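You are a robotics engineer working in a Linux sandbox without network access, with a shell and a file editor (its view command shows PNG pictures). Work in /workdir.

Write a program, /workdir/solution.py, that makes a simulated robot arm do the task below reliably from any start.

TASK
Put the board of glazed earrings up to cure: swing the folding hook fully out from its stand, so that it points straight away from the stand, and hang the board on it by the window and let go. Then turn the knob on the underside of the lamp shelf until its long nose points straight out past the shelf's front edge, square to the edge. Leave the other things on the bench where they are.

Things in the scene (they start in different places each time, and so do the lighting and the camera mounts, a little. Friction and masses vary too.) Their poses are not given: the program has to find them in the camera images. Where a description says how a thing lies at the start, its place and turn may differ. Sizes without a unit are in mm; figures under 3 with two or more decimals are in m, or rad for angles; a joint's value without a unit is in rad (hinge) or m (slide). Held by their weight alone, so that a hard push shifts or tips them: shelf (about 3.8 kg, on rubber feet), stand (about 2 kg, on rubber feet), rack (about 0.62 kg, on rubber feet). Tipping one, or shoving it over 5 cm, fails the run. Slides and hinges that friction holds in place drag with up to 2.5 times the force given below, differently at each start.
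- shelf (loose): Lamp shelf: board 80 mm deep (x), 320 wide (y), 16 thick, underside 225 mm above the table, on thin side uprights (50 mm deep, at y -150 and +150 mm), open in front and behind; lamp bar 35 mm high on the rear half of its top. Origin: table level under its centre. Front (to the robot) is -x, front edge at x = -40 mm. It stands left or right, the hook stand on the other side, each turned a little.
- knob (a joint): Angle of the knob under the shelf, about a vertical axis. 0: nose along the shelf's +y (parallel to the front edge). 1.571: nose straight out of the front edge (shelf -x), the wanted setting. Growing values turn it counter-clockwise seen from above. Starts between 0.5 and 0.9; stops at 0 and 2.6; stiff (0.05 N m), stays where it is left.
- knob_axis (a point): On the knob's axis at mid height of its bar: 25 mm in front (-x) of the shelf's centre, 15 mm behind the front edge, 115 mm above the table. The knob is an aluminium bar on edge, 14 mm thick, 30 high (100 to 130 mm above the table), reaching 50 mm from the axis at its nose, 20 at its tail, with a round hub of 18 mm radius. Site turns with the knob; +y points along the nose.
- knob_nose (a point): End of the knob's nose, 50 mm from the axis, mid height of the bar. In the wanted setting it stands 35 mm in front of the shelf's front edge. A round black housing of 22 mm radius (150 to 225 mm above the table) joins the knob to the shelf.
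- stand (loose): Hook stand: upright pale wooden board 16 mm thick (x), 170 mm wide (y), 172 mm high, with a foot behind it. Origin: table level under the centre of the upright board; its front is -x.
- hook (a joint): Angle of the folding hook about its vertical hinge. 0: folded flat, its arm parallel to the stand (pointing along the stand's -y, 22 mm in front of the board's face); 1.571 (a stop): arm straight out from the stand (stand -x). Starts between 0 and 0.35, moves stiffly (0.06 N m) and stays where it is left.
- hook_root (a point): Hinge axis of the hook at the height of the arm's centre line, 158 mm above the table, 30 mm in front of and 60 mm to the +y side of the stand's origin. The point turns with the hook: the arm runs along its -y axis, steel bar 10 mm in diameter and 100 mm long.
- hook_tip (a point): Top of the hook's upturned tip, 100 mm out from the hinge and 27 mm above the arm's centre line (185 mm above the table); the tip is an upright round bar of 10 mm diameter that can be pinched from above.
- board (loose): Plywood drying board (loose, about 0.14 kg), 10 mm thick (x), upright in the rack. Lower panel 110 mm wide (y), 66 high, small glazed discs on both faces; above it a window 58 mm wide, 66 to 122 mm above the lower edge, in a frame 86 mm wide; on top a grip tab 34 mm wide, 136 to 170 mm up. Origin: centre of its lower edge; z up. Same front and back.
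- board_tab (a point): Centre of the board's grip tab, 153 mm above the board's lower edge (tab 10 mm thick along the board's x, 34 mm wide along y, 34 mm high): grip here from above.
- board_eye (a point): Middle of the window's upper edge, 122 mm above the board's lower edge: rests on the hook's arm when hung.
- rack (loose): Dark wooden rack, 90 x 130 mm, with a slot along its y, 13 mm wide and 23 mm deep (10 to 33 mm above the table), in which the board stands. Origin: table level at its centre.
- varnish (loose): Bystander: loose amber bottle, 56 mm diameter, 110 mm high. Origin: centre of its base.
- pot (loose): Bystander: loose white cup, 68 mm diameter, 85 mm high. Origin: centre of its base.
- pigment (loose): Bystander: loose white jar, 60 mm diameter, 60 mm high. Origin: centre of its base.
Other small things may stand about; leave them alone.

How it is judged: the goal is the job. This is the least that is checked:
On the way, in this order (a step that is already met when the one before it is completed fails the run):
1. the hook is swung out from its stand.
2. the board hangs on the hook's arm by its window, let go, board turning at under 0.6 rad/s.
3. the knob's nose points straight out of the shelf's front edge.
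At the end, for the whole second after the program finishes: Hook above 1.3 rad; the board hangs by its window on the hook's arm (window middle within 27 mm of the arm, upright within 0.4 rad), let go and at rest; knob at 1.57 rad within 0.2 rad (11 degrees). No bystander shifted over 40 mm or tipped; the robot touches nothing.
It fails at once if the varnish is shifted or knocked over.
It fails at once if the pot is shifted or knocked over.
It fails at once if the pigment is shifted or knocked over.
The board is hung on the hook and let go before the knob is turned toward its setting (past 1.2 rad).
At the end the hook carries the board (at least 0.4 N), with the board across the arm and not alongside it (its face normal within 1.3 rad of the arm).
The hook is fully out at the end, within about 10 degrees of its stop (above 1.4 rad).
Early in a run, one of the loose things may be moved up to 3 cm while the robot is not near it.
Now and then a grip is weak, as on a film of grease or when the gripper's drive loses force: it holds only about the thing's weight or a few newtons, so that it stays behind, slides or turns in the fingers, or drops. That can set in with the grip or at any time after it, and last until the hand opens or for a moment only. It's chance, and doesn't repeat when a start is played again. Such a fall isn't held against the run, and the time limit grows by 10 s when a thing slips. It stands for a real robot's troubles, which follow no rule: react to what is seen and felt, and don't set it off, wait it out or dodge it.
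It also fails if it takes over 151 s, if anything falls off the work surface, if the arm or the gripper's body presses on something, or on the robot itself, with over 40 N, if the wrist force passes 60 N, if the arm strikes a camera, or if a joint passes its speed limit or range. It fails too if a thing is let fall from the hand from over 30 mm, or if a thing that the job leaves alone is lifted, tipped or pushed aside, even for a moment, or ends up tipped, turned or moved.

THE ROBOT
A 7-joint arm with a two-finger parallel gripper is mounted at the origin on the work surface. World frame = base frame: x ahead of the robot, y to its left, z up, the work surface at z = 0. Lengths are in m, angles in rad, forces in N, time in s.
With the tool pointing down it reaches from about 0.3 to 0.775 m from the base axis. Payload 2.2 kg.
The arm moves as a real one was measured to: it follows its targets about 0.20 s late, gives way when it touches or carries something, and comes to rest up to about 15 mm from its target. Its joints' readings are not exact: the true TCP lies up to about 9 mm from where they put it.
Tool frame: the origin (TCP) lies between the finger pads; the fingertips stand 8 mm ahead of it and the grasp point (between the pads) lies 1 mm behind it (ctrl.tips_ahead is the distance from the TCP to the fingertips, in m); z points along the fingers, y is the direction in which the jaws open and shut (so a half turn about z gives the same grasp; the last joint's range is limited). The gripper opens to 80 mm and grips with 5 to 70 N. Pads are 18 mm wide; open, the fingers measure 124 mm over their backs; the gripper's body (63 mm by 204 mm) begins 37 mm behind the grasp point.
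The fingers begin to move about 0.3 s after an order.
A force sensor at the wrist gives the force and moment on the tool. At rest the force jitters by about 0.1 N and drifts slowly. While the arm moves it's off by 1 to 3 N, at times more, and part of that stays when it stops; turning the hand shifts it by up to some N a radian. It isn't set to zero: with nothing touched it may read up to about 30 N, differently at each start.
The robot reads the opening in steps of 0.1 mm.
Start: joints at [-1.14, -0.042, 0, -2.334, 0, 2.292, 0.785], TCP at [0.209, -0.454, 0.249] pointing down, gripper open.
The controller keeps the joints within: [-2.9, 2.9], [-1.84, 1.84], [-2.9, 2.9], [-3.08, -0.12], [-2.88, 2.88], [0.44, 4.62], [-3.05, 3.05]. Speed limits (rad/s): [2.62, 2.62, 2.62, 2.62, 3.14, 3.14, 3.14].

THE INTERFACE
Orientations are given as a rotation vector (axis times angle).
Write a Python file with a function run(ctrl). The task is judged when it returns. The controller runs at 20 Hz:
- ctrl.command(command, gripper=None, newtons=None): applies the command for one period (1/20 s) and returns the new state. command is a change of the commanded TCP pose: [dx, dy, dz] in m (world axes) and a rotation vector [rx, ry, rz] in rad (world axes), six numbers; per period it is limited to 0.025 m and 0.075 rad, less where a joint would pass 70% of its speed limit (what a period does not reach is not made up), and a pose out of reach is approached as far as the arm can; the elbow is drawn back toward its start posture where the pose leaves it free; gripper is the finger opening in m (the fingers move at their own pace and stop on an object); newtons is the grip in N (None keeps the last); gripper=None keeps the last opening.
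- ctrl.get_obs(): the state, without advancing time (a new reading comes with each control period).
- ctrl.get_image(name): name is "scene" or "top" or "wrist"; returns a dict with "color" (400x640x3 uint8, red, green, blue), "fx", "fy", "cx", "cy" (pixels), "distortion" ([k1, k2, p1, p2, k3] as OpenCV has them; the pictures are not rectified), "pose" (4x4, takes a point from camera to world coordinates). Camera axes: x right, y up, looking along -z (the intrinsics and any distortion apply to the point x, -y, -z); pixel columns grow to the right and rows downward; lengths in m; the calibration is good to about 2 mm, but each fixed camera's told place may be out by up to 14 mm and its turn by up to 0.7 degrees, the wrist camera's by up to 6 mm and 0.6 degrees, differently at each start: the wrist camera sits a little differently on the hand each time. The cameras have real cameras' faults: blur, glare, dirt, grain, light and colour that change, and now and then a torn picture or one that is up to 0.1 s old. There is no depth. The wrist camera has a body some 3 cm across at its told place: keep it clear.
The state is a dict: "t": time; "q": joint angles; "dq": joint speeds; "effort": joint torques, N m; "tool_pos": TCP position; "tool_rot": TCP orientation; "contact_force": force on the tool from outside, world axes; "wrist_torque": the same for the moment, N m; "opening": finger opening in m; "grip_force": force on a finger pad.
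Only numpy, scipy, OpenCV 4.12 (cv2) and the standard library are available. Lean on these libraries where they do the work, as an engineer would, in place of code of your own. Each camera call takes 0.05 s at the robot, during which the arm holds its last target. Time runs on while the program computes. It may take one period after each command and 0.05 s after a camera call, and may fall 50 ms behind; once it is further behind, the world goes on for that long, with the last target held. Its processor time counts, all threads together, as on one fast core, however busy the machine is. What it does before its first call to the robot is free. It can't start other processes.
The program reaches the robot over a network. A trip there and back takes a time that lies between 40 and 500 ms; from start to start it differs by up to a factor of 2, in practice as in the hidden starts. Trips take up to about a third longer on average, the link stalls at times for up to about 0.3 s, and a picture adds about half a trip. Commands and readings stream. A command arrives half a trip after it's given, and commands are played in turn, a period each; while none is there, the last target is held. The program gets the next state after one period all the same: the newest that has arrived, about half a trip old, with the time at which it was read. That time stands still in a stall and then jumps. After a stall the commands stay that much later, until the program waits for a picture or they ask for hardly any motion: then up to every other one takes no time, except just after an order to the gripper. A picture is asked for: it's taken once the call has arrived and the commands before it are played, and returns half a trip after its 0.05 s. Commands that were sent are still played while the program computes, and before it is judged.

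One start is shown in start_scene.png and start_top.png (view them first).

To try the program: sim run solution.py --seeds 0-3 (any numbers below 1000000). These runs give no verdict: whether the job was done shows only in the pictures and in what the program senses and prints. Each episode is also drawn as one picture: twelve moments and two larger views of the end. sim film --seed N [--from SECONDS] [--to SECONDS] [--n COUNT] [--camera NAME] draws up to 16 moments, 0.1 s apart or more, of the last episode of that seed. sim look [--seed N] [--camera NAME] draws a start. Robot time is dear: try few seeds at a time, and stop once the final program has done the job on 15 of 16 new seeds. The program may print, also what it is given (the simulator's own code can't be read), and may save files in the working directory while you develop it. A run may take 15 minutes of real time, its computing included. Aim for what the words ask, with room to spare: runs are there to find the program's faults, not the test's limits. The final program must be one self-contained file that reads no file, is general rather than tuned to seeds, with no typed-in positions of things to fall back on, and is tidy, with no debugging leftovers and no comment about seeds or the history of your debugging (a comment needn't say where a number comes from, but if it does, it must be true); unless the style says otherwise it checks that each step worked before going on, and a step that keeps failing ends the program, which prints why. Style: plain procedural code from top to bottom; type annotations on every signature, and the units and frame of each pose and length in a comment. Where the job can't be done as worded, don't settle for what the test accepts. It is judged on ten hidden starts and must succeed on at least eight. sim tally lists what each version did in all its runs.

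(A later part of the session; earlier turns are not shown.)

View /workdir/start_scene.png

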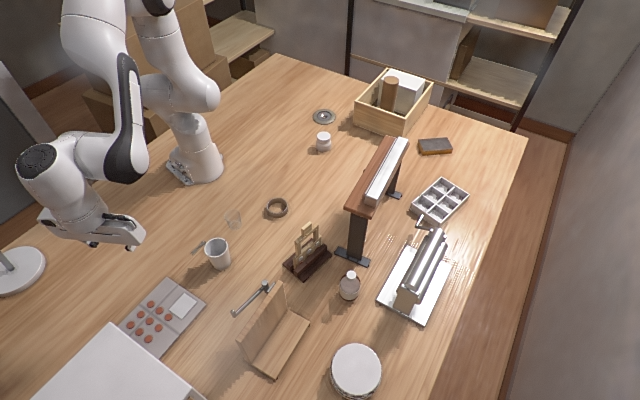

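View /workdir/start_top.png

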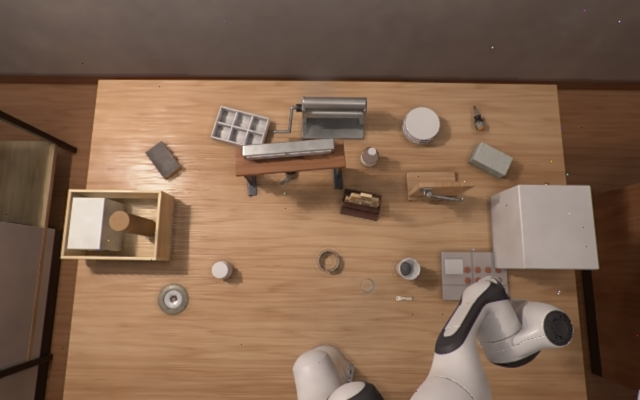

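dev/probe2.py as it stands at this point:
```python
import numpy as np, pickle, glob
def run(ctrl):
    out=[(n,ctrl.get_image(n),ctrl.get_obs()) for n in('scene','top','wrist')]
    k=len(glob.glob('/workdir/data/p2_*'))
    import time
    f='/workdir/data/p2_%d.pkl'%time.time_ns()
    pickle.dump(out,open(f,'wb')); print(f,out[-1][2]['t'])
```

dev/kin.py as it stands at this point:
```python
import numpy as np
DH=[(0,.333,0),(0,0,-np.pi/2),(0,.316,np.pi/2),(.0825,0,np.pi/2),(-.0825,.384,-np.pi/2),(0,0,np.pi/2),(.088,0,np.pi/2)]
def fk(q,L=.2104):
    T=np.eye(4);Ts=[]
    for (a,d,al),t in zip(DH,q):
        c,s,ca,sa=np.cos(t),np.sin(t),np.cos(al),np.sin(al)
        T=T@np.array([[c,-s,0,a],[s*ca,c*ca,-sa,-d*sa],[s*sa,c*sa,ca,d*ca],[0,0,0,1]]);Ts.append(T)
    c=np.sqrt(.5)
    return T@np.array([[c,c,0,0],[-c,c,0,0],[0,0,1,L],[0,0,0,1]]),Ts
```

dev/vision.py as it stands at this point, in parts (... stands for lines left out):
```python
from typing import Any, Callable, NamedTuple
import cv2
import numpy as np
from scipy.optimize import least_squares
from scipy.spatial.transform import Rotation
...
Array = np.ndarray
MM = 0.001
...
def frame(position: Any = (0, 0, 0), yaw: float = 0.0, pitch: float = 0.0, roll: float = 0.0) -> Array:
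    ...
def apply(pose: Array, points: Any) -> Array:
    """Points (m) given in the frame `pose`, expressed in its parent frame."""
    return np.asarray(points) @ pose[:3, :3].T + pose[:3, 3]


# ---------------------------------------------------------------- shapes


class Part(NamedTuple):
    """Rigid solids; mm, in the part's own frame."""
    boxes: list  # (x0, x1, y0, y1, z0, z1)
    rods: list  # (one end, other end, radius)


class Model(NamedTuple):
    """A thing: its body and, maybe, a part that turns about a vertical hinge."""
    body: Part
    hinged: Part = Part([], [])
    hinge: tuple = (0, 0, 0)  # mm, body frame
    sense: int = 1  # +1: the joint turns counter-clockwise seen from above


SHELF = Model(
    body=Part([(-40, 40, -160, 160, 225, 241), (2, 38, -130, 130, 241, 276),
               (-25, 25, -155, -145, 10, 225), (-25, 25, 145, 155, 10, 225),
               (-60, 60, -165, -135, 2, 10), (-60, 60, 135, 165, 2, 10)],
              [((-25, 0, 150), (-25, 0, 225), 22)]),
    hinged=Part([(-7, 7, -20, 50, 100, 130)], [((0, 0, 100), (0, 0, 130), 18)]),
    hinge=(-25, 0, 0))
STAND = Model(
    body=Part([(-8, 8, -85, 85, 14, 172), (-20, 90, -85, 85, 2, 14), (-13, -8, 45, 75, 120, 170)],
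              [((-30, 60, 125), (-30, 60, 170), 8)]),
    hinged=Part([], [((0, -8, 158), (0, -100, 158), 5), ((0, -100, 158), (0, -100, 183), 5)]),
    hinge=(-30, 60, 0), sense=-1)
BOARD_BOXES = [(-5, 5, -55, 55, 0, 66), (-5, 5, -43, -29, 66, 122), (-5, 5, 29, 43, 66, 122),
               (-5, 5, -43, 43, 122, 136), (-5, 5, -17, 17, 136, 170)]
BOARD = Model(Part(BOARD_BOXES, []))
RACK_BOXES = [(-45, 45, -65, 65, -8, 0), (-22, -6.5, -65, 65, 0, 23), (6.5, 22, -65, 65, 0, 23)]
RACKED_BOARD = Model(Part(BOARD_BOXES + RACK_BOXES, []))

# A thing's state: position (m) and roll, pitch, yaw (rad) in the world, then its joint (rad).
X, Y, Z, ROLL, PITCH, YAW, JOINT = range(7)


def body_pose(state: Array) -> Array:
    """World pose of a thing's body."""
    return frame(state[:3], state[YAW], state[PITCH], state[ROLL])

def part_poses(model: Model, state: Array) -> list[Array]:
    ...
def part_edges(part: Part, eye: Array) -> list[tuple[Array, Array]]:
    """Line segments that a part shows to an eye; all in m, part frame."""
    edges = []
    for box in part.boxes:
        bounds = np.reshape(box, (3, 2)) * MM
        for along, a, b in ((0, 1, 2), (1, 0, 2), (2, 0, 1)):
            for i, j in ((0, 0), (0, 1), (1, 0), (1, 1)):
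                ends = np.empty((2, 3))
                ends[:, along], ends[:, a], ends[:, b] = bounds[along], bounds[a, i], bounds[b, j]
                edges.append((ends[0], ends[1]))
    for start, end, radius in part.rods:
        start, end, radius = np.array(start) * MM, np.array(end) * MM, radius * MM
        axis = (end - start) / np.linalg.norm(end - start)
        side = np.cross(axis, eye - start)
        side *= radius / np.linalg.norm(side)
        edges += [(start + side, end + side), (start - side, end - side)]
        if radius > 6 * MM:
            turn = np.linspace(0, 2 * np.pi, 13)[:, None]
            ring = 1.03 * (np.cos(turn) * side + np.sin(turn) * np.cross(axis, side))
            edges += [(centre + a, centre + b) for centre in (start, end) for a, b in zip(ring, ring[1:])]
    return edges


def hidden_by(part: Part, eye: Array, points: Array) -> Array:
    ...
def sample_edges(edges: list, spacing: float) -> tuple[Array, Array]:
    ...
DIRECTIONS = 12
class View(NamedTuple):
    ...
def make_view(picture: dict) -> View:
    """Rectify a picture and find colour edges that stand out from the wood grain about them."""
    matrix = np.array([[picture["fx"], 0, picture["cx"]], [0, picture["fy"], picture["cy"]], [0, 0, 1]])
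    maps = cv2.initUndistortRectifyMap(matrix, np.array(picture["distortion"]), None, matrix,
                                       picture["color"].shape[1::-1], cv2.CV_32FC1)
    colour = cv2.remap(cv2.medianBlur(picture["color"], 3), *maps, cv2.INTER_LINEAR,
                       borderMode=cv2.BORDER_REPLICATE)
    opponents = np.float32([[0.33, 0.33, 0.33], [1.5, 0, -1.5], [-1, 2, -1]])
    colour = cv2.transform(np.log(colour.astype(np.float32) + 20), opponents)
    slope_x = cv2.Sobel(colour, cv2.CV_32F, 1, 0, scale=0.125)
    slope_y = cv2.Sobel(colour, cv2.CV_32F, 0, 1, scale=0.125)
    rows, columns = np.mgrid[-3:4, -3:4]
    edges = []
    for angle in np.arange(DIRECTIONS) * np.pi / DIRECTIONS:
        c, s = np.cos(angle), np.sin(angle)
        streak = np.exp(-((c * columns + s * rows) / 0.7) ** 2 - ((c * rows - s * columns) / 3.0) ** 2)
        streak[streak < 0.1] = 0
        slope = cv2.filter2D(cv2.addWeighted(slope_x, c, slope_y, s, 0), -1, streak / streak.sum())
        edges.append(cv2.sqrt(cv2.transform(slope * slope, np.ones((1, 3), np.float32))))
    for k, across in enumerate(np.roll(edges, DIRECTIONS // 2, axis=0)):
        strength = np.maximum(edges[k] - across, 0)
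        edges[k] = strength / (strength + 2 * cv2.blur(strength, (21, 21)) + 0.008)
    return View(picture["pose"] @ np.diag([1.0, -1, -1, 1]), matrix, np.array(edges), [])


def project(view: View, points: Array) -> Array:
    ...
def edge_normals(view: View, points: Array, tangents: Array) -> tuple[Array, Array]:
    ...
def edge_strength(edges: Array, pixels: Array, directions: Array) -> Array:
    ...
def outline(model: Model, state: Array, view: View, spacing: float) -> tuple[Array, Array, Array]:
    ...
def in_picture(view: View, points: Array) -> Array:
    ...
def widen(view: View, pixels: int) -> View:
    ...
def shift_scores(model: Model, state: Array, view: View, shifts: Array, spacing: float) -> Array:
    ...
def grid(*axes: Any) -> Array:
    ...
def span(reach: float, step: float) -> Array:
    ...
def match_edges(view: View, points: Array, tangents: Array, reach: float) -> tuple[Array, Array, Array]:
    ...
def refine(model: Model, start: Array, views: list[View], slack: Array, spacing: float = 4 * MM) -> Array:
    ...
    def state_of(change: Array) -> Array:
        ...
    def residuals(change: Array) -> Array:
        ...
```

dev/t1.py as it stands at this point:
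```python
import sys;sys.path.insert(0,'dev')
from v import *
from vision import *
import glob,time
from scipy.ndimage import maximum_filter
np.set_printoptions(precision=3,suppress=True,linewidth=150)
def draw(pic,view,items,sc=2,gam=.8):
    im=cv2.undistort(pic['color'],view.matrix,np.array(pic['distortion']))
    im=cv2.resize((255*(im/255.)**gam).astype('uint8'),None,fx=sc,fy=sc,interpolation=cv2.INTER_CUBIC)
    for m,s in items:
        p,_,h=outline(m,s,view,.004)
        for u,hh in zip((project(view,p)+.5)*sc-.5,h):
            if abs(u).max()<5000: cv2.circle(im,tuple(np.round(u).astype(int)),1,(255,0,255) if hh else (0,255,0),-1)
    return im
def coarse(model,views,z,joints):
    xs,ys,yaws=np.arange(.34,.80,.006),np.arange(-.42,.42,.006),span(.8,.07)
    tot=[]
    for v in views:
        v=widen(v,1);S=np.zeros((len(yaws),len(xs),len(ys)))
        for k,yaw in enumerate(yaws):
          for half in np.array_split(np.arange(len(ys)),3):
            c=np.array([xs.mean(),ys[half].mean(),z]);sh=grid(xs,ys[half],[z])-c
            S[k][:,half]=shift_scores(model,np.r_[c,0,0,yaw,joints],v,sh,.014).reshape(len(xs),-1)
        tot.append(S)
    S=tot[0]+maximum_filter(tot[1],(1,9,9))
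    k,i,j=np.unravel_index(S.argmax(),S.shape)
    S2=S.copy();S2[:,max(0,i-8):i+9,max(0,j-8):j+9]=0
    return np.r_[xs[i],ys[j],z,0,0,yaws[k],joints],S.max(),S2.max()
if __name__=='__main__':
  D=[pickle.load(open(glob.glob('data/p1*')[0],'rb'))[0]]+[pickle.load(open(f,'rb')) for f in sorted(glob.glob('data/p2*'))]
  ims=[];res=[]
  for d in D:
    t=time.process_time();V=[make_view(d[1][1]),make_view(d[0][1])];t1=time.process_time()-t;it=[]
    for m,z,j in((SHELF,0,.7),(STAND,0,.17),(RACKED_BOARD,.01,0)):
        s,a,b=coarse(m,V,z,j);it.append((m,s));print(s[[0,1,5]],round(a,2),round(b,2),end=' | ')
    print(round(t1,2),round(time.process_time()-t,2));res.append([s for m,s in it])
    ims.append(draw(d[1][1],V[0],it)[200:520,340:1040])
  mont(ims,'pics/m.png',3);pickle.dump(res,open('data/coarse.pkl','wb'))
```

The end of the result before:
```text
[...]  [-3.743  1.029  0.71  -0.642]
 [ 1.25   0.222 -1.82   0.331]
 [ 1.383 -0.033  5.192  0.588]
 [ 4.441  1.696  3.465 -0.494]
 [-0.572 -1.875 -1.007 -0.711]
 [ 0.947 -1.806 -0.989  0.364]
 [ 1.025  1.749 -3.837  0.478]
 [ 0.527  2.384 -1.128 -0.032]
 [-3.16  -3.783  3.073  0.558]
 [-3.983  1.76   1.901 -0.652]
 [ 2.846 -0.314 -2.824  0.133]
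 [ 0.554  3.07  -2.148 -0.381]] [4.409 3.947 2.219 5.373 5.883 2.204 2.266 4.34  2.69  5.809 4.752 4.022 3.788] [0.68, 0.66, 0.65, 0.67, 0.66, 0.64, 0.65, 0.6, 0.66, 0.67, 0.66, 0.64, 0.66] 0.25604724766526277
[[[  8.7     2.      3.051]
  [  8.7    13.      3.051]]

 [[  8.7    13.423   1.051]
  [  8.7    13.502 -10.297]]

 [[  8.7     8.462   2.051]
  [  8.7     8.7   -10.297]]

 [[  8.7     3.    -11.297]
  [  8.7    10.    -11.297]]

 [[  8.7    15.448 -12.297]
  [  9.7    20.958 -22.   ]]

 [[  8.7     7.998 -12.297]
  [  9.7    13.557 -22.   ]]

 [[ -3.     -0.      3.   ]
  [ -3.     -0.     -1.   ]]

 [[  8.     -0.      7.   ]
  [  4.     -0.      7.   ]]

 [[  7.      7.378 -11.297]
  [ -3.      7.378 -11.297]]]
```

```bash
cd /workdir; python3 - <<'E'
s=open('dev/vision.py').read()
s=s.replace("""    rods: list  # (one end, other end, radius)
""","""    rods: list  # (one end, other end, radius)
    lines: tuple = ()  # (one end, other end) of edges that belong to no box or rod
""")
s=s.replace("""    edges = []
    for box in part.boxes:""","""    edges = [(np.array(start) * MM, np.array(end) * MM) for start, end in part.lines]
    for box in part.boxes:""")
s=s.replace("""
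# A thing's state""","""# Edges of one finger as the wrist camera sees them; mm, tool frame, y counted from the pad's face.
FINGER_LINES = [((8.7, 2, 3), (8.7, 13, 3)), ((8.7, 13.4, 1), (8.7, 13.5, -10.3)),
                ((8.7, 8.5, 2), (8.7, 8.7, -10.3)), ((8.7, 3, -11.3), (8.7, 10, -11.3)),
                ((8.7, 15.4, -12.3), (9.7, 21, -22)), ((8.7, 8, -12.3), (9.7, 13.6, -22)),
                ((7, 7.4, -11.3), (-3, 7.4, -11.3))]

# A thing's state""")
s+='''

def search(model: Model, start: Array, view: View, reach: Array, step: float, spacing: float) -> Array:
    """Best state within `reach` (m in x, y, z; rad in yaw) of `start`, on a grid of `step` m."""
    shifts = grid(span(reach[X], step), span(reach[Y], step), span(reach[Z], 2 * step))
    best, best_score = start, -1.0
    for turn in span(reach[YAW], step / 0.07):
        state = start.copy()
        state[YAW] += turn
        scores = shift_scores(model, state, view, shifts, spacing)
        if scores.max() > best_score:
            state[:3] += shifts[scores.argmax()]
            best, best_score = state, scores.max()
    return best


def support(model: Model, state: Array, view: View) -> tuple[float, float]:
    """Mean edge strength along the outline within the picture: of the body, of the hinged part."""
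    points, tangents, hinged = outline(model, state, view, 4 * MM)
    weight = match_edges(view, points, tangents, 1.5)[2]
    inside = in_picture(view, points)
    return tuple(float(weight[inside & part].sum() / max(30, (inside & part).sum())) for part in (~hinged, hinged))


def calibrate_wrist(view: View, tool: Array, opening: float) -> tuple[Array, float]:
    """Correction of the wrist camera's told pose (tool frame) from the open fingers, and its support."""
    lines = tuple([(x, side * (y + opening / 2 / MM), z) for x, y, z in line]
                  for line in FINGER_LINES for side in (-1, 1))
    fingers = Model(Part([], [], lines))
    view = view._replace(pose=np.linalg.inv(tool) @ view.pose, screens=[])
    shifts = grid(*[span(7.5 * MM, 0.6 * MM)] * 3)
    state = np.zeros(7)
    state[:3] = shifts[shift_scores(fingers, state, widen(view, 1), shifts, MM).argmax()]
    state = refine(fingers, state, [view], np.array([4 * MM] * 3 + [0.004] * 3 + [0]), MM)
    return np.linalg.inv(body_pose(state)), support(fingers, state, view)[0]
'''
open('dev/vision.py','w').write(s)
E
cat > dev/t3.py <<'E'
import sys;sys.path.insert(0,'dev')
from t1 import *
def tp(ob):
    T=np.eye(4);T[:3,:3]=Rotation.from_rotvec(ob['tool_rot']).as_matrix();T[:3,3]=ob['tool_pos'];return T
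out=pickle.load(open(glob.glob('data/p1*')[0],'rb'))[0]
S=pickle.load(open('data/coarse.pkl','rb'))[0]
for i in range(8,1,-1):
    C,s=calibrate_wrist(make_view(out[i][1]),tp(out[i][2]),.08046);print(C[:3,3]*1e3,Rotation.from_matrix(C[:3,:3]).as_rotvec(),s)
ims=[]
for i,k,box in((8,1,(220,0)),(7,1,(380,0)),(6,2,(300,30)),(7,2,(140,40)),(6,0,(0,0)),(5,0,(0,0))):
    v=make_view(out[i][1]);T=tp(out[i][2]);v=v._replace(pose=T@C@np.linalg.inv(T)@v.pose)
    m=(SHELF,STAND,RACKED_BOARD)[k];t=time.process_time()
    s=search(m,S[k],widen(v,2),np.array([.045,.045,.008,0,0,.15,0]),.003,.008)
    s=refine(m,s,[v],np.array([.005,.005,.005,.01,.01,.05,.2]));print(s,support(m,s,v),time.process_time()-t)
    ims.append(draw(out[i][1],v,[(m,s)],3,.7)[box[1]*3:box[1]*3+660,box[0]*3:box[0]*3+780] if k else draw(out[i][1],v,[(m,s)],2,.6)[:660,:780])
mont(ims,'pics/m.png',2)
E
python3 dev/t3.py
```

View /workdir/pics/m.png

```text
[1.495 4.398 0.409] [-0.005 -0.001  0.003] 0.6804827639931127
[1.466 3.958 0.358] [-0.004 -0.001  0.003] 0.6800478383114463
[1.407 3.993 0.295] [-0.002 -0.     0.004] 0.6718319340756065
[1.326 3.817 0.627] [-0.003 -0.     0.003] 0.6661515486867804
[1.211 3.261 0.469] [-0.001 -0.     0.002] 0.6627530549701891
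[1.528 3.67  0.53 ] [-0.001  0.     0.001] 0.6654975790726511
[1.484 3.942 0.523] [-0.003  0.     0.004] 0.6788706528513055
[ 0.543 -0.212  0.001 -0.023  0.016 -0.053  0.081] (0.5408270916535487, 0.589153698512486) 0.13373498000000006
[ 0.547 -0.204  0.004  0.008 -0.006 -0.048  0.078] (0.4910636486867482, 0.6136247102204744) 0.15218953000000002
[ 0.462  0.083  0.015  0.022 -0.011 -0.259  0.   ] (0.5341126175172076, 0.0) 0.15904845000000023
[ 0.464  0.078  0.015  0.01  -0.012 -0.264  0.   ] (0.487052780574531, 0.0) 0.16154049999999964
[ 0.525  0.33   0.005 -0.006 -0.02   0.655  0.708] (0.516353759765625, 0.5277794458532846) 0.2874996600000004
[0.457 0.297 0.001 0.003 0.002 0.496 0.688] (0.24757318182305976, 0.24012650549411774) 0.22978013900000027
```

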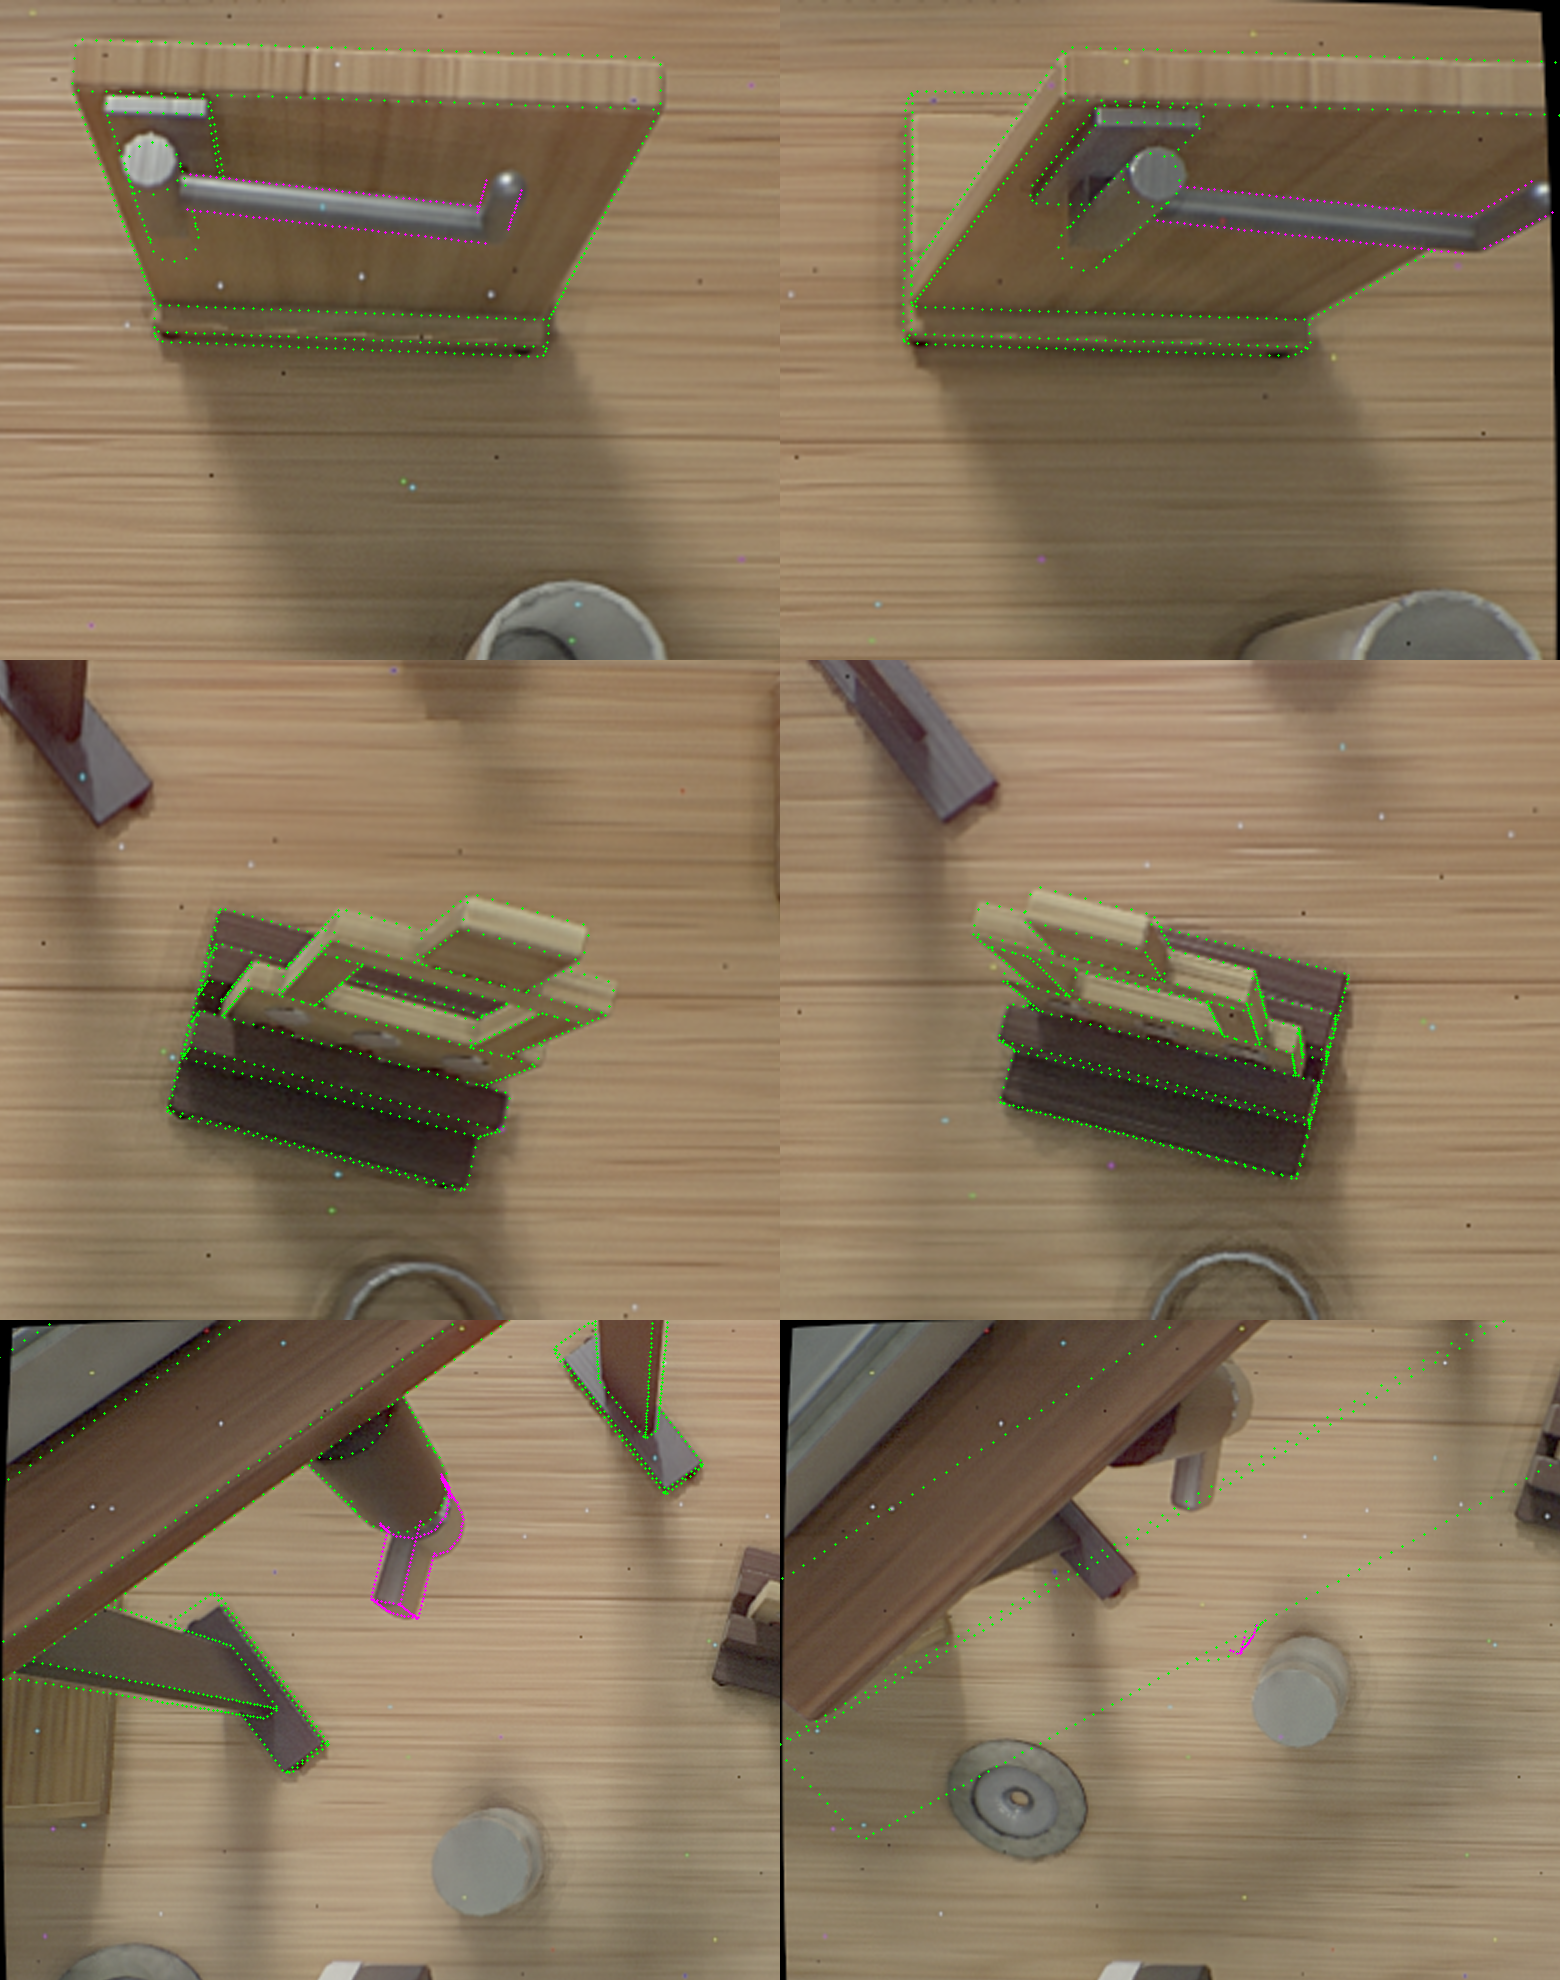

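```bash
cd /workdir; sed -i 's/(-20, 90, -85, 85, 2, 14), (-13, -8, 45, 75, 120, 170)/(-20, 80, -85, 85, 2, 14), (-13, -8, 45, 75, 120, 166)/; s/((-30, 60, 125), (-30, 60, 170), 8)/((-30, 60, 140), (-30, 60, 170), 8)/; s/(-60, 60, -165, -135, 2, 10), (-60, 60, 135, 165, 2, 10)/(-58, 52, -165, -135, 2, 10), (-58, 52, 135, 165, 2, 10)/' dev/vision.py
sim run dev/probe2.py --seeds 14-29 | tail -1
cat > dev/t4.py <<'E'
import sys;sys.path.insert(0,'dev')
from t1 import *
D=[pickle.load(open(glob.glob('data/p1*')[0],'rb'))[0]]+[pickle.load(open(f,'rb')) for f in sorted(glob.glob('data/p2*'))]
POT=Model(Part([],[((0,0,0),(0,0,85),34)]));PIG=Model(Part([],[((0,0,0),(0,0,60),30)]))
ims=[];res=[]
for d in D:
    V=[make_view(d[1][1]),make_view(d[0][1])];it=[]
    for m,z,j in((SHELF,0,.7),(STAND,0,.17),(RACKED_BOARD,.01,0)):
        s,a,b=coarse(m,V,z,j);s=refine(m,s,V[:1],np.array([.005,.005,0,0,0,.05,.2]));it.append((m,s));print(s[[0,1,5]],round(a-b,2),end=' | ')
    res.append([s for m,s in it])
    p=search(POT,np.r_[.37,-.28,0,0,0,0,0],V[0],np.array([.07,.09,0,0,0,0]),.002,.005)
    g=search(PIG,np.r_[.37,.28,0,0,0,0,0],V[0],np.array([.07,.09,0,0,0,0]),.002,.005)
    o=p if it[1][1][1]<0 else g
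    print('pot' if o is p else 'pig',o[:2],(apply(np.linalg.inv(body_pose(it[1][1])),o[:3])[:2]*1e3-[-130,60]).round())
    ims.append(cv2.resize(draw(d[1][1],V[0],it+[(POT,p),(PIG,g)])[200:580,340:1040],None,fx=.6,fy=.6,interpolation=cv2.INTER_AREA))
mont(ims,'pics/m.png',5);pickle.dump(res,open('data/coarse.pkl','wb'))
E
python3 dev/t4.py
```

View /workdir/pics/m.png

```text
16 run
[0.502 0.343 0.657] 0.38 | [ 0.507 -0.168 -0.024] 0.25 | [ 0.442  0.099 -0.246] 0.18 | pot [ 0.364 -0.26 ] [ -11. -155.]
[ 0.539 -0.28  -0.256] 0.34 | [ 0.568  0.191 -0.195] 0.23 | [ 0.463  0.013 -0.259] 0.15 | pig [0.34  0.276] [-110.  -20.]
[ 0.573  0.226 -0.244] 0.38 | [ 0.517 -0.359 -0.14 ] 0.31 | [ 0.549 -0.113  0.067] 0.21 | pot [ 0.378 -0.334] [-11. -55.]
[ 0.59  -0.279 -0.364] 0.39 | [ 0.579  0.311 -0.149] 0.26 | [0.407 0.143 0.509] 0.14 | pig [0.35 0.27] [ -90. -135.]
[0.593 0.255 0.142] 0.38 | [ 0.531 -0.313 -0.035] 0.22 | [0.471 0.051 0.375] 0.22 | pot [ 0.35  -0.326] [-51. -80.]
[ 0.654 -0.24  -0.175] 0.36 | [ 0.657  0.247 -0.061] 0.24 | [ 0.468 -0.081 -0.352] 0.26 | pig [0.334 0.278] [-194.  -49.]
[ 0.632  0.163 -0.363] 0.33 | [ 0.601 -0.312  0.136] 0.26 | [ 0.537 -0.115 -0.275] 0.2 | pot [ 0.324 -0.306] [-143.  -16.]
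[ 0.517 -0.224  0.192] 0.31 | [ 0.59   0.318 -0.065] 0.21 | [ 0.533  0.055 -0.465] 0.21 | pig [0.374 0.26 ] [ -82. -132.]
[0.659 0.292 0.171] 0.28 | [ 0.63  -0.225  0.184] 0.2 | [ 0.554 -0.038 -0.624] 0.19 | pot [ 0.414 -0.258] [-88. -53.]
[ 0.624 -0.241 -0.427] 0.34 | [0.562 0.285 0.134] 0.22 | [0.495 0.013 0.066] 0.14 | pig [0.358 0.286] [-72. -32.]
[ 0.488 -0.336  0.017] 0.36 | [ 0.575  0.322 -0.164] 0.18 | [0.568 0.036 0.045] 0.17 | pig [0.366 0.236] [ -62. -179.]
[ 0.662  0.261 -0.186] 0.26 | [ 0.63  -0.202 -0.146] 0.25 | [ 0.556 -0.007 -0.006] 0.18 | pot [ 0.356 -0.296] [-128. -193.]
[0.553 0.295 0.055] 0.27 | [ 0.585 -0.208 -0.205] 0.31 | [0.58  0.006 0.109] 0.14 | pot [ 0.408 -0.328] [ -19. -213.]
[0.588 0.253 0.222] 0.38 | [ 0.64  -0.234  0.102] 0.16 | [ 0.522 -0.02   0.113] 0.08 | pot [ 0.316 -0.316] [-201. -109.]
[ 0.627 -0.112  0.203] 0.37 | [ 0.528  0.273 -0.057] 0.24 | [ 0.473 -0.086  0.024] 0.1 | pig [0.358 0.344] [-44.   1.]
[ 0.537 -0.326 -0.59 ] 0.43 | [0.542 0.22  0.029] 0.23 | [ 0.446  0.044 -0.135] 0.17 | pig [0.326 0.294] [-83.  20.]
[ 0.561 -0.243  0.33 ] 0.27 | [ 0.623  0.192 -0.14 ] 0.24 | [0.464 0.06  0.382] 0.12 | pig [0.33  0.298] [-175.    4.]
[ 0.574  0.313 -0.168] 0.33 | [ 0.566 -0.336  0.034] 0.28 | [0.509 0.041 0.121] 0.19 | pot [ 0.372 -0.244] [-61.  39.]
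[ 0.675  0.259 -0.224] 0.31 | [ 0.646 -0.287  0.036] 0.29 | [ 0.561  0.038 -0.083] 0.17 | pot [ 0.366 -0.268] [-149.  -31.]
[0.608 0.278 0.137] 0.34 | [ 0.579 -0.382  0.202] 0.3 | [ 0.591 -0.051 -0.242] 0.15 | pot [ 0.376 -0.31 ] [-54.  51.]
[ 0.609 -0.175 -0.416] 0.29 | [ 0.591  0.326 -0.162] 0.22 | [ 0.521 -0.036  0.49 ] 0.08 | pig [0.388 0.312] [ -68. -107.]
[0.647 0.297 0.048] 0.36 | [ 0.557 -0.237  0.122] 0.25 | [0.597 0.031 0.02 ] 0.15 | pot [ 0.346 -0.33 ] [ -91. -126.]
[0.52  0.319 0.392] 0.3 | [ 0.571 -0.282 -0.145] 0.24 | [0.416 0.13  0.769] 0.21 | pot [ 0.32 -0.3 ] [-116. -114.]
[ 0.547 -0.343 -0.162] 0.3 | [ 0.598  0.238 -0.149] 0.26 | [0.556 0.037 0.058] 0.17 | pig [0.342 0.288] [-131.  -48.]
[ 0.586 -0.327  0.21 ] 0.37 | [0.624 0.311 0.127] 0.16 | [ 0.536 -0.03  -0.439] 0.19 | pig [0.3   0.274] [-196.  -56.]
[ 0.588 -0.204  0.175] 0.37 | [0.627 0.328 0.197] 0.21 | [0.416 0.086 0.704] 0.15 | pig [0.368 0.33 ] [-123.   -8.]
[ 0.581 -0.212  0.295] 0.29 | [ 0.632  0.181 -0.115] 0.28 | [0.439 0.019 0.635] 0.14 | pig [0.306 0.29 ] [-206.   11.]
[0.624 0.322 0.184] 0.26 | [ 0.571 -0.167 -0.138] 0.27 | [0.53  0.014 0.148] 0.18 | pot [ 0.366 -0.27 ] [ -59. -190.]
[ 0.611 -0.342 -0.544] 0.32 | [ 0.597  0.203 -0.036] 0.18 | [0.471 0.055 0.627] 0.19 | pig [0.378 0.266] [-91.  -4.]
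```

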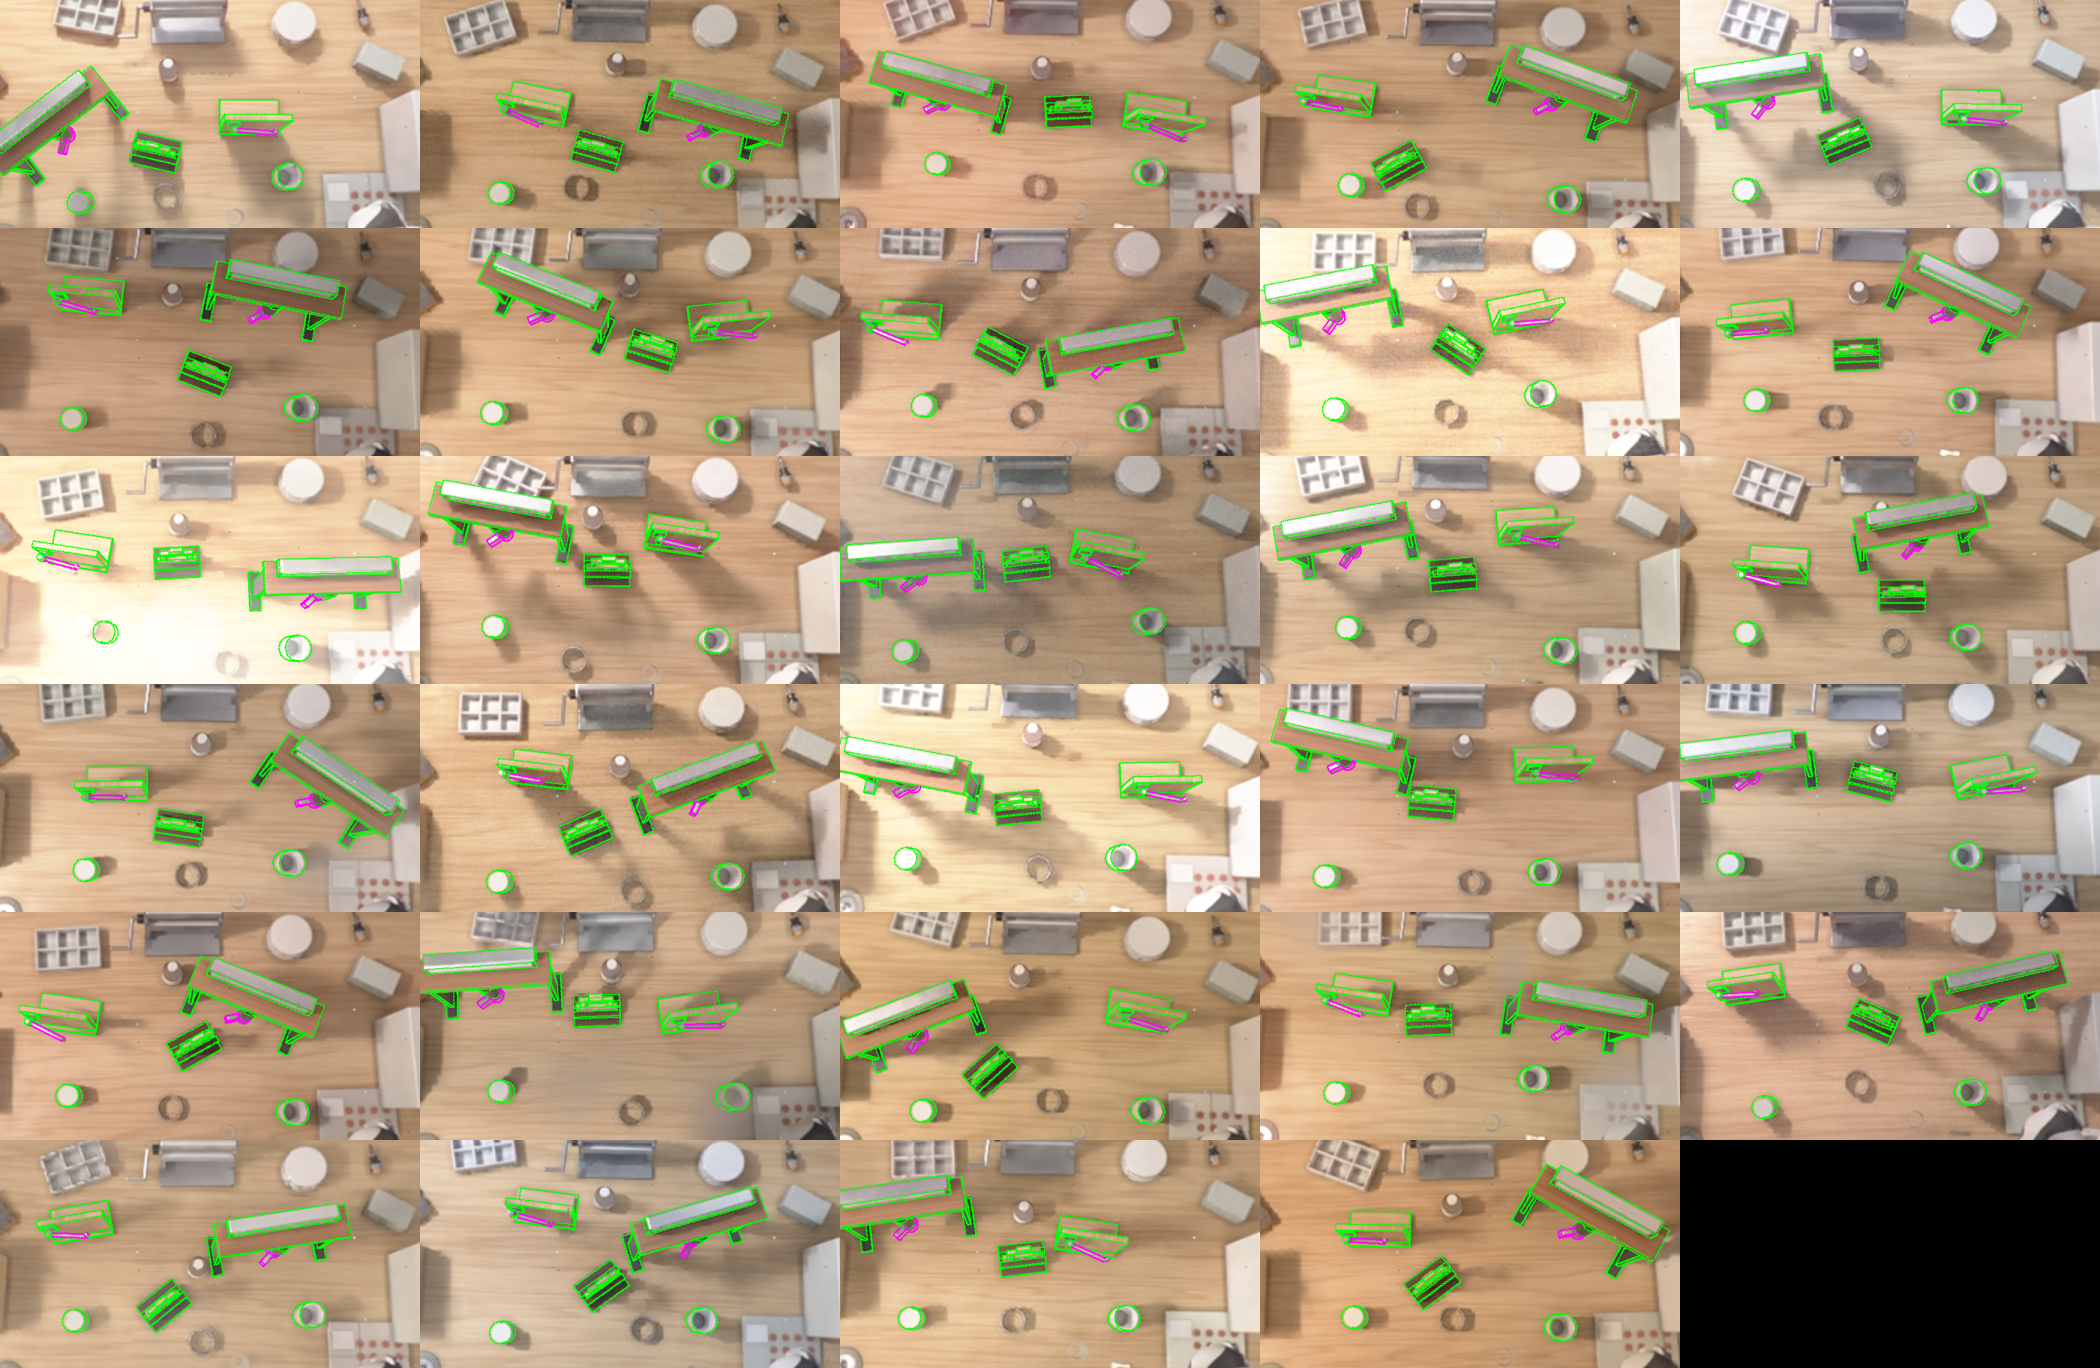

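```bash
cd /workdir; cat > dev/scoop.py <<'E'
import numpy as np
from scipy.optimize import minimize
hook=np.vstack([np.c_[np.zeros(12),np.linspace(158,180,12)],np.c_[np.linspace(0,92,30),np.full(30,158)]])
rects=[(-5,5,0,66),(-8,8,8,58),(-5,5,122,170),(-20,20,139,155),(-27,27,155,185)]
def clear(k,pot=28):
    s,z,f=k;u=np.array([-np.sin(f),np.cos(f)]);n=np.array([np.cos(f),np.sin(f)])
    d=hook-[s,z];a,b=d@n,d@u+94
    c=min(np.hypot(np.maximum(0,np.maximum(r[0]-a,a-r[1])),np.maximum(0,np.maximum(r[2]-b,b-r[3]))).min() for r in rects)-5
    P=np.array([[s,z]+n*x+u*(y-94) for x in(-5,5) for y in np.linspace(0,66,12)])
    dx,dz=P[:,0]-pot,P[:,1]-85
    p=np.where((dx<0)&(dz<0),np.maximum(dx,dz),np.hypot(np.maximum(dx,0),np.maximum(dz,0))).min()
    return c,p,122-P[:,0].max()
def path(K,n=12): return np.vstack([np.linspace(a,b,n) for a,b in zip(K,K[1:])])
if __name__=='__main__':
  for F in(.6,.75,.9):
    def keys(x): return np.array([[x[0],270,F],[x[0],x[1],F],[x[2],x[3],F],[x[4],x[5],x[6]/100],[x[7],x[8],x[9]/100],[62,170,0]])
    def cost(x):
        C=np.array([clear(k) for k in path(keys(x))]);C[:,1]*=.8
        return np.log(np.exp(-C*1.5).sum())/1.5
    r=minimize(cost,[-95,215,-45,170,-10,170,50,20,168,35],method='Powell',options=dict(maxfev=2500))
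    K=keys(r.x);print(F,K.round(2),np.array([clear(k) for k in path(K)]).min(0))
E
python3 dev/scoop.py
cat > dev/ik.py <<'E'
import sys;sys.path.insert(0,'dev')
from kin import *;from vision import *;import pickle
np.set_printoptions(precision=2,suppress=True,linewidth=170)
Q0=np.array([-1.14,-.042,0,-2.334,0,2.292,.785]);LO=np.array([-2.9,-1.84,-2.9,-3.08,-2.88,.44,-3.05]);HI=np.array([2.9,1.84,2.9,-.12,2.88,4.62,3.05])
def go(q,G,n=40,g=.02):
    S=fk(q)[0];w=Rotation.from_matrix(G[:3,:3]@S[:3,:3].T).as_rotvec();m=9
    for s in list(np.linspace(0,1,n))+[1]*15:
        T,Ts=fk(q);p=S[:3,3]+s*(G[:3,3]-S[:3,3]);Rr=Rotation.from_rotvec(s*w).as_matrix()@S[:3,:3]
        e=np.r_[p-T[:3,3],Rotation.from_matrix(Rr@T[:3,:3].T).as_rotvec()]
        J=np.array([np.r_[np.cross(t[:3,2],T[:3,3]-t[:3,3]),t[:3,2]] for t in Ts]).T;Ji=np.linalg.pinv(J)
        q=q+Ji@e+(np.eye(7)-Ji@J)@(Q0-q)*g
    return q
def tool(p,yaw,tilt=0): return frame(p,yaw,-tilt,np.pi)
if __name__=='__main__':
  for sh,st,bd in pickle.load(open('data/coarse.pkl','rb')):
    B=body_pose(sh);q=go(Q0,tool((.42,0,.4),0));q=go(q,B@tool((-.14,0,.25),0,.7));q=go(q,B@tool((-.07,0,.12),0,.96))
    Ts=fk(q)[1];print(sh[[0,1,5]],q,round(min((q-LO).min(),(HI-q).min()),2),Ts[4][:3,3],Ts[3][:3,3])
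E
python3 dev/ik.py
```

```text
0.6 [[-1.04418e+03  2.70000e+02  6.00000e-01]
 [-1.04418e+03  9.53270e+02  6.00000e-01]
 [-3.40000e+00  1.63280e+02  6.00000e-01]
 [ 8.37000e+00  1.67980e+02  4.30000e-01]
 [ 1.29360e+02  1.58290e+02 -8.70000e-01]
 [ 6.20000e+01  1.70000e+02  0.00000e+00]] [ 8.38483287 11.97005654 10.76495124]
0.75 [[-1.14537e+03  2.70000e+02  7.50000e-01]
 [-1.14537e+03  6.65160e+02  7.50000e-01]
 [-8.70000e-01  1.51150e+02  7.50000e-01]
 [-2.30400e+01  1.56630e+02  8.60000e-01]
 [ 1.12500e+01  1.68700e+02  3.90000e-01]
 [ 6.20000e+01  1.70000e+02  0.00000e+00]] [ 8.29610297 11.74949605 55.        ]
0.9 [[-2.36871e+03  2.70000e+02  9.00000e-01]
 [-2.36871e+03  8.55660e+02  9.00000e-01]
 [-5.86000e+00  1.43410e+02  9.00000e-01]
 [-6.80000e-01  1.67210e+02  5.10000e-01]
 [ 1.14540e+02  1.69350e+02 -3.00000e-01]
 [ 6.20000e+01  1.70000e+02  0.00000e+00]] [ 7.43391868 10.68173241 10.91908106]
[0.5  0.34 0.66] [ 0.28  0.29  0.29 -2.38  3.06  2.67 -2.41] -0.18 [0.35 0.22 0.31] [0.15 0.07 0.61]
[ 0.54 -0.28 -0.26] [ 1.51 -1.   -2.08 -2.59  0.14  3.99 -0.28] 0.49 [ 0.3  -0.14  0.21] [ 0.05 -0.29  0.47]
[ 0.57  0.23 -0.24] [-1.36 -1.03  2.09 -2.48  0.37  3.42  1.81] 0.6 [0.29 0.22 0.2 ] [0.01 0.3  0.46]
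[ 0.59 -0.28 -0.36] [ 1.74 -1.02 -2.1  -2.43  0.32  4.08 -0.25] 0.54 [ 0.37 -0.11  0.2 ] [ 0.12 -0.28  0.46]
[0.59 0.25 0.14] [-1.7  -0.91  2.2  -2.48 -0.02  3.87  1.68] 0.6 [0.33 0.15 0.2 ] [0.1  0.27 0.49]
[ 0.65 -0.24 -0.18] [ 0.02  0.49 -0.38 -2.1   2.62  2.69 -1.82] 0.26 [ 0.47 -0.16  0.3 ] [ 0.22 -0.03  0.58]
[ 0.63  0.16 -0.36] [-1.57 -1.05  2.1  -2.37  0.34  3.38  1.81] 0.71 [0.35 0.19 0.2 ] [0.07 0.3  0.45]
[ 0.52 -0.22  0.19] [-0.57  0.23 -0.05 -2.49  2.02  2.42 -1.88] 0.59 [ 0.32 -0.22  0.3 ] [ 0.13 -0.09  0.62]
[0.66 0.29 0.17] [-1.85 -0.94  2.26 -2.23 -0.08  3.75  1.67] 0.64 [0.4  0.18 0.19] [0.14 0.26 0.48]
[ 0.62 -0.24 -0.43] [-2.65 -0.95  2.19 -2.38 -0.31  4.05  1.7 ] 0.25 [ 0.35 -0.19  0.2 ] [0.28 0.08 0.48]
[ 0.49 -0.34  0.02] [-0.71  0.29 -0.09 -2.4   1.98  2.42 -1.83] 0.68 [ 0.29 -0.29  0.3 ] [ 0.12 -0.12  0.61]
[ 0.66  0.26 -0.19] [-1.62 -1.06  2.15 -2.19  0.32  3.38  1.72] 0.75 [0.38 0.24 0.2 ] [0.08 0.29 0.45]
[0.55 0.29 0.05] [-1.43 -0.93  2.16 -2.51  0.2   3.68  1.72] 0.57 [0.29 0.21 0.2 ] [0.03 0.29 0.48]
[0.59 0.25 0.22] [-1.76 -0.89  2.21 -2.5  -0.11  3.96  1.65] 0.58 [0.33 0.13 0.19] [0.12 0.26 0.49]
[ 0.63 -0.11  0.2 ] [-0.31  0.35  0.05 -2.29  2.35  2.61 -1.94] 0.53 [ 0.43 -0.12  0.31] [ 0.18 -0.05  0.6 ]
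[ 0.54 -0.33 -0.59] [-0.72  0.6   0.23 -2.52  0.16  4.09  0.62] 0.53 [ 0.3  -0.15  0.17] [ 0.2  -0.15  0.55]
[ 0.56 -0.24  0.33] [-0.78  0.36  0.15 -2.29  1.76  2.43 -1.77] 0.79 [ 0.36 -0.26  0.3 ] [ 0.14 -0.12  0.6 ]
[ 0.57  0.31 -0.17] [-1.29 -1.09  2.09 -2.33  0.42  3.3   1.79] 0.75 [0.3  0.29 0.2 ] [-0.01  0.31  0.44]
[ 0.68  0.26 -0.22] [-1.63 -1.1   2.14 -2.13  0.35  3.32  1.72] 0.74 [0.39 0.25 0.2 ] [0.09 0.3  0.44]
[0.61 0.28 0.14] [-1.69 -0.92  2.21 -2.41  0.    3.8   1.68] 0.67 [0.35 0.17 0.2 ] [0.1  0.27 0.49]
[ 0.61 -0.17 -0.42] [-2.45 -0.93  2.17 -2.51 -0.19  4.03  1.69] 0.45 [ 0.33 -0.13  0.2 ] [0.26 0.13 0.49]
[0.65 0.3  0.05] [-1.7  -0.97  2.22 -2.25  0.11  3.62  1.68] 0.68 [0.38 0.22 0.2 ] [0.1  0.28 0.47]
[0.52 0.32 0.39] [-1.6  -0.87  2.21 -2.59 -0.1   4.05  1.62] 0.49 [0.29 0.15 0.19] [0.07 0.27 0.5 ]
[ 0.55 -0.34 -0.16] [-0.53  0.37 -0.12 -2.27  2.3   2.57 -1.86] 0.58 [ 0.36 -0.27  0.3 ] [ 0.16 -0.1   0.6 ]
[ 0.59 -0.33  0.21] [-0.91  0.48  0.23 -2.11  1.71  2.51 -1.68] 0.97 [ 0.38 -0.32  0.3 ] [ 0.15 -0.16  0.58]
[ 0.59 -0.2   0.17] [-0.54  0.33  0.07 -2.32  2.13  2.54 -1.87] 0.75 [ 0.39 -0.2   0.3 ] [ 0.16 -0.09  0.6 ]
[ 0.58 -0.21  0.3 ] [-0.68  0.35  0.14 -2.3   1.9   2.48 -1.8 ] 0.78 [ 0.38 -0.23  0.3 ] [ 0.15 -0.11  0.6 ]
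[0.62 0.32 0.18] [-1.71 -0.93  2.24 -2.3  -0.01  3.74  1.67] 0.66 [0.37 0.2  0.19] [0.1  0.27 0.48]
[ 0.61 -0.34 -0.54] [-0.58  0.66  0.12 -2.3   0.12  3.93  0.67] 0.69 [ 0.37 -0.18  0.17] [ 0.22 -0.13  0.53]
```

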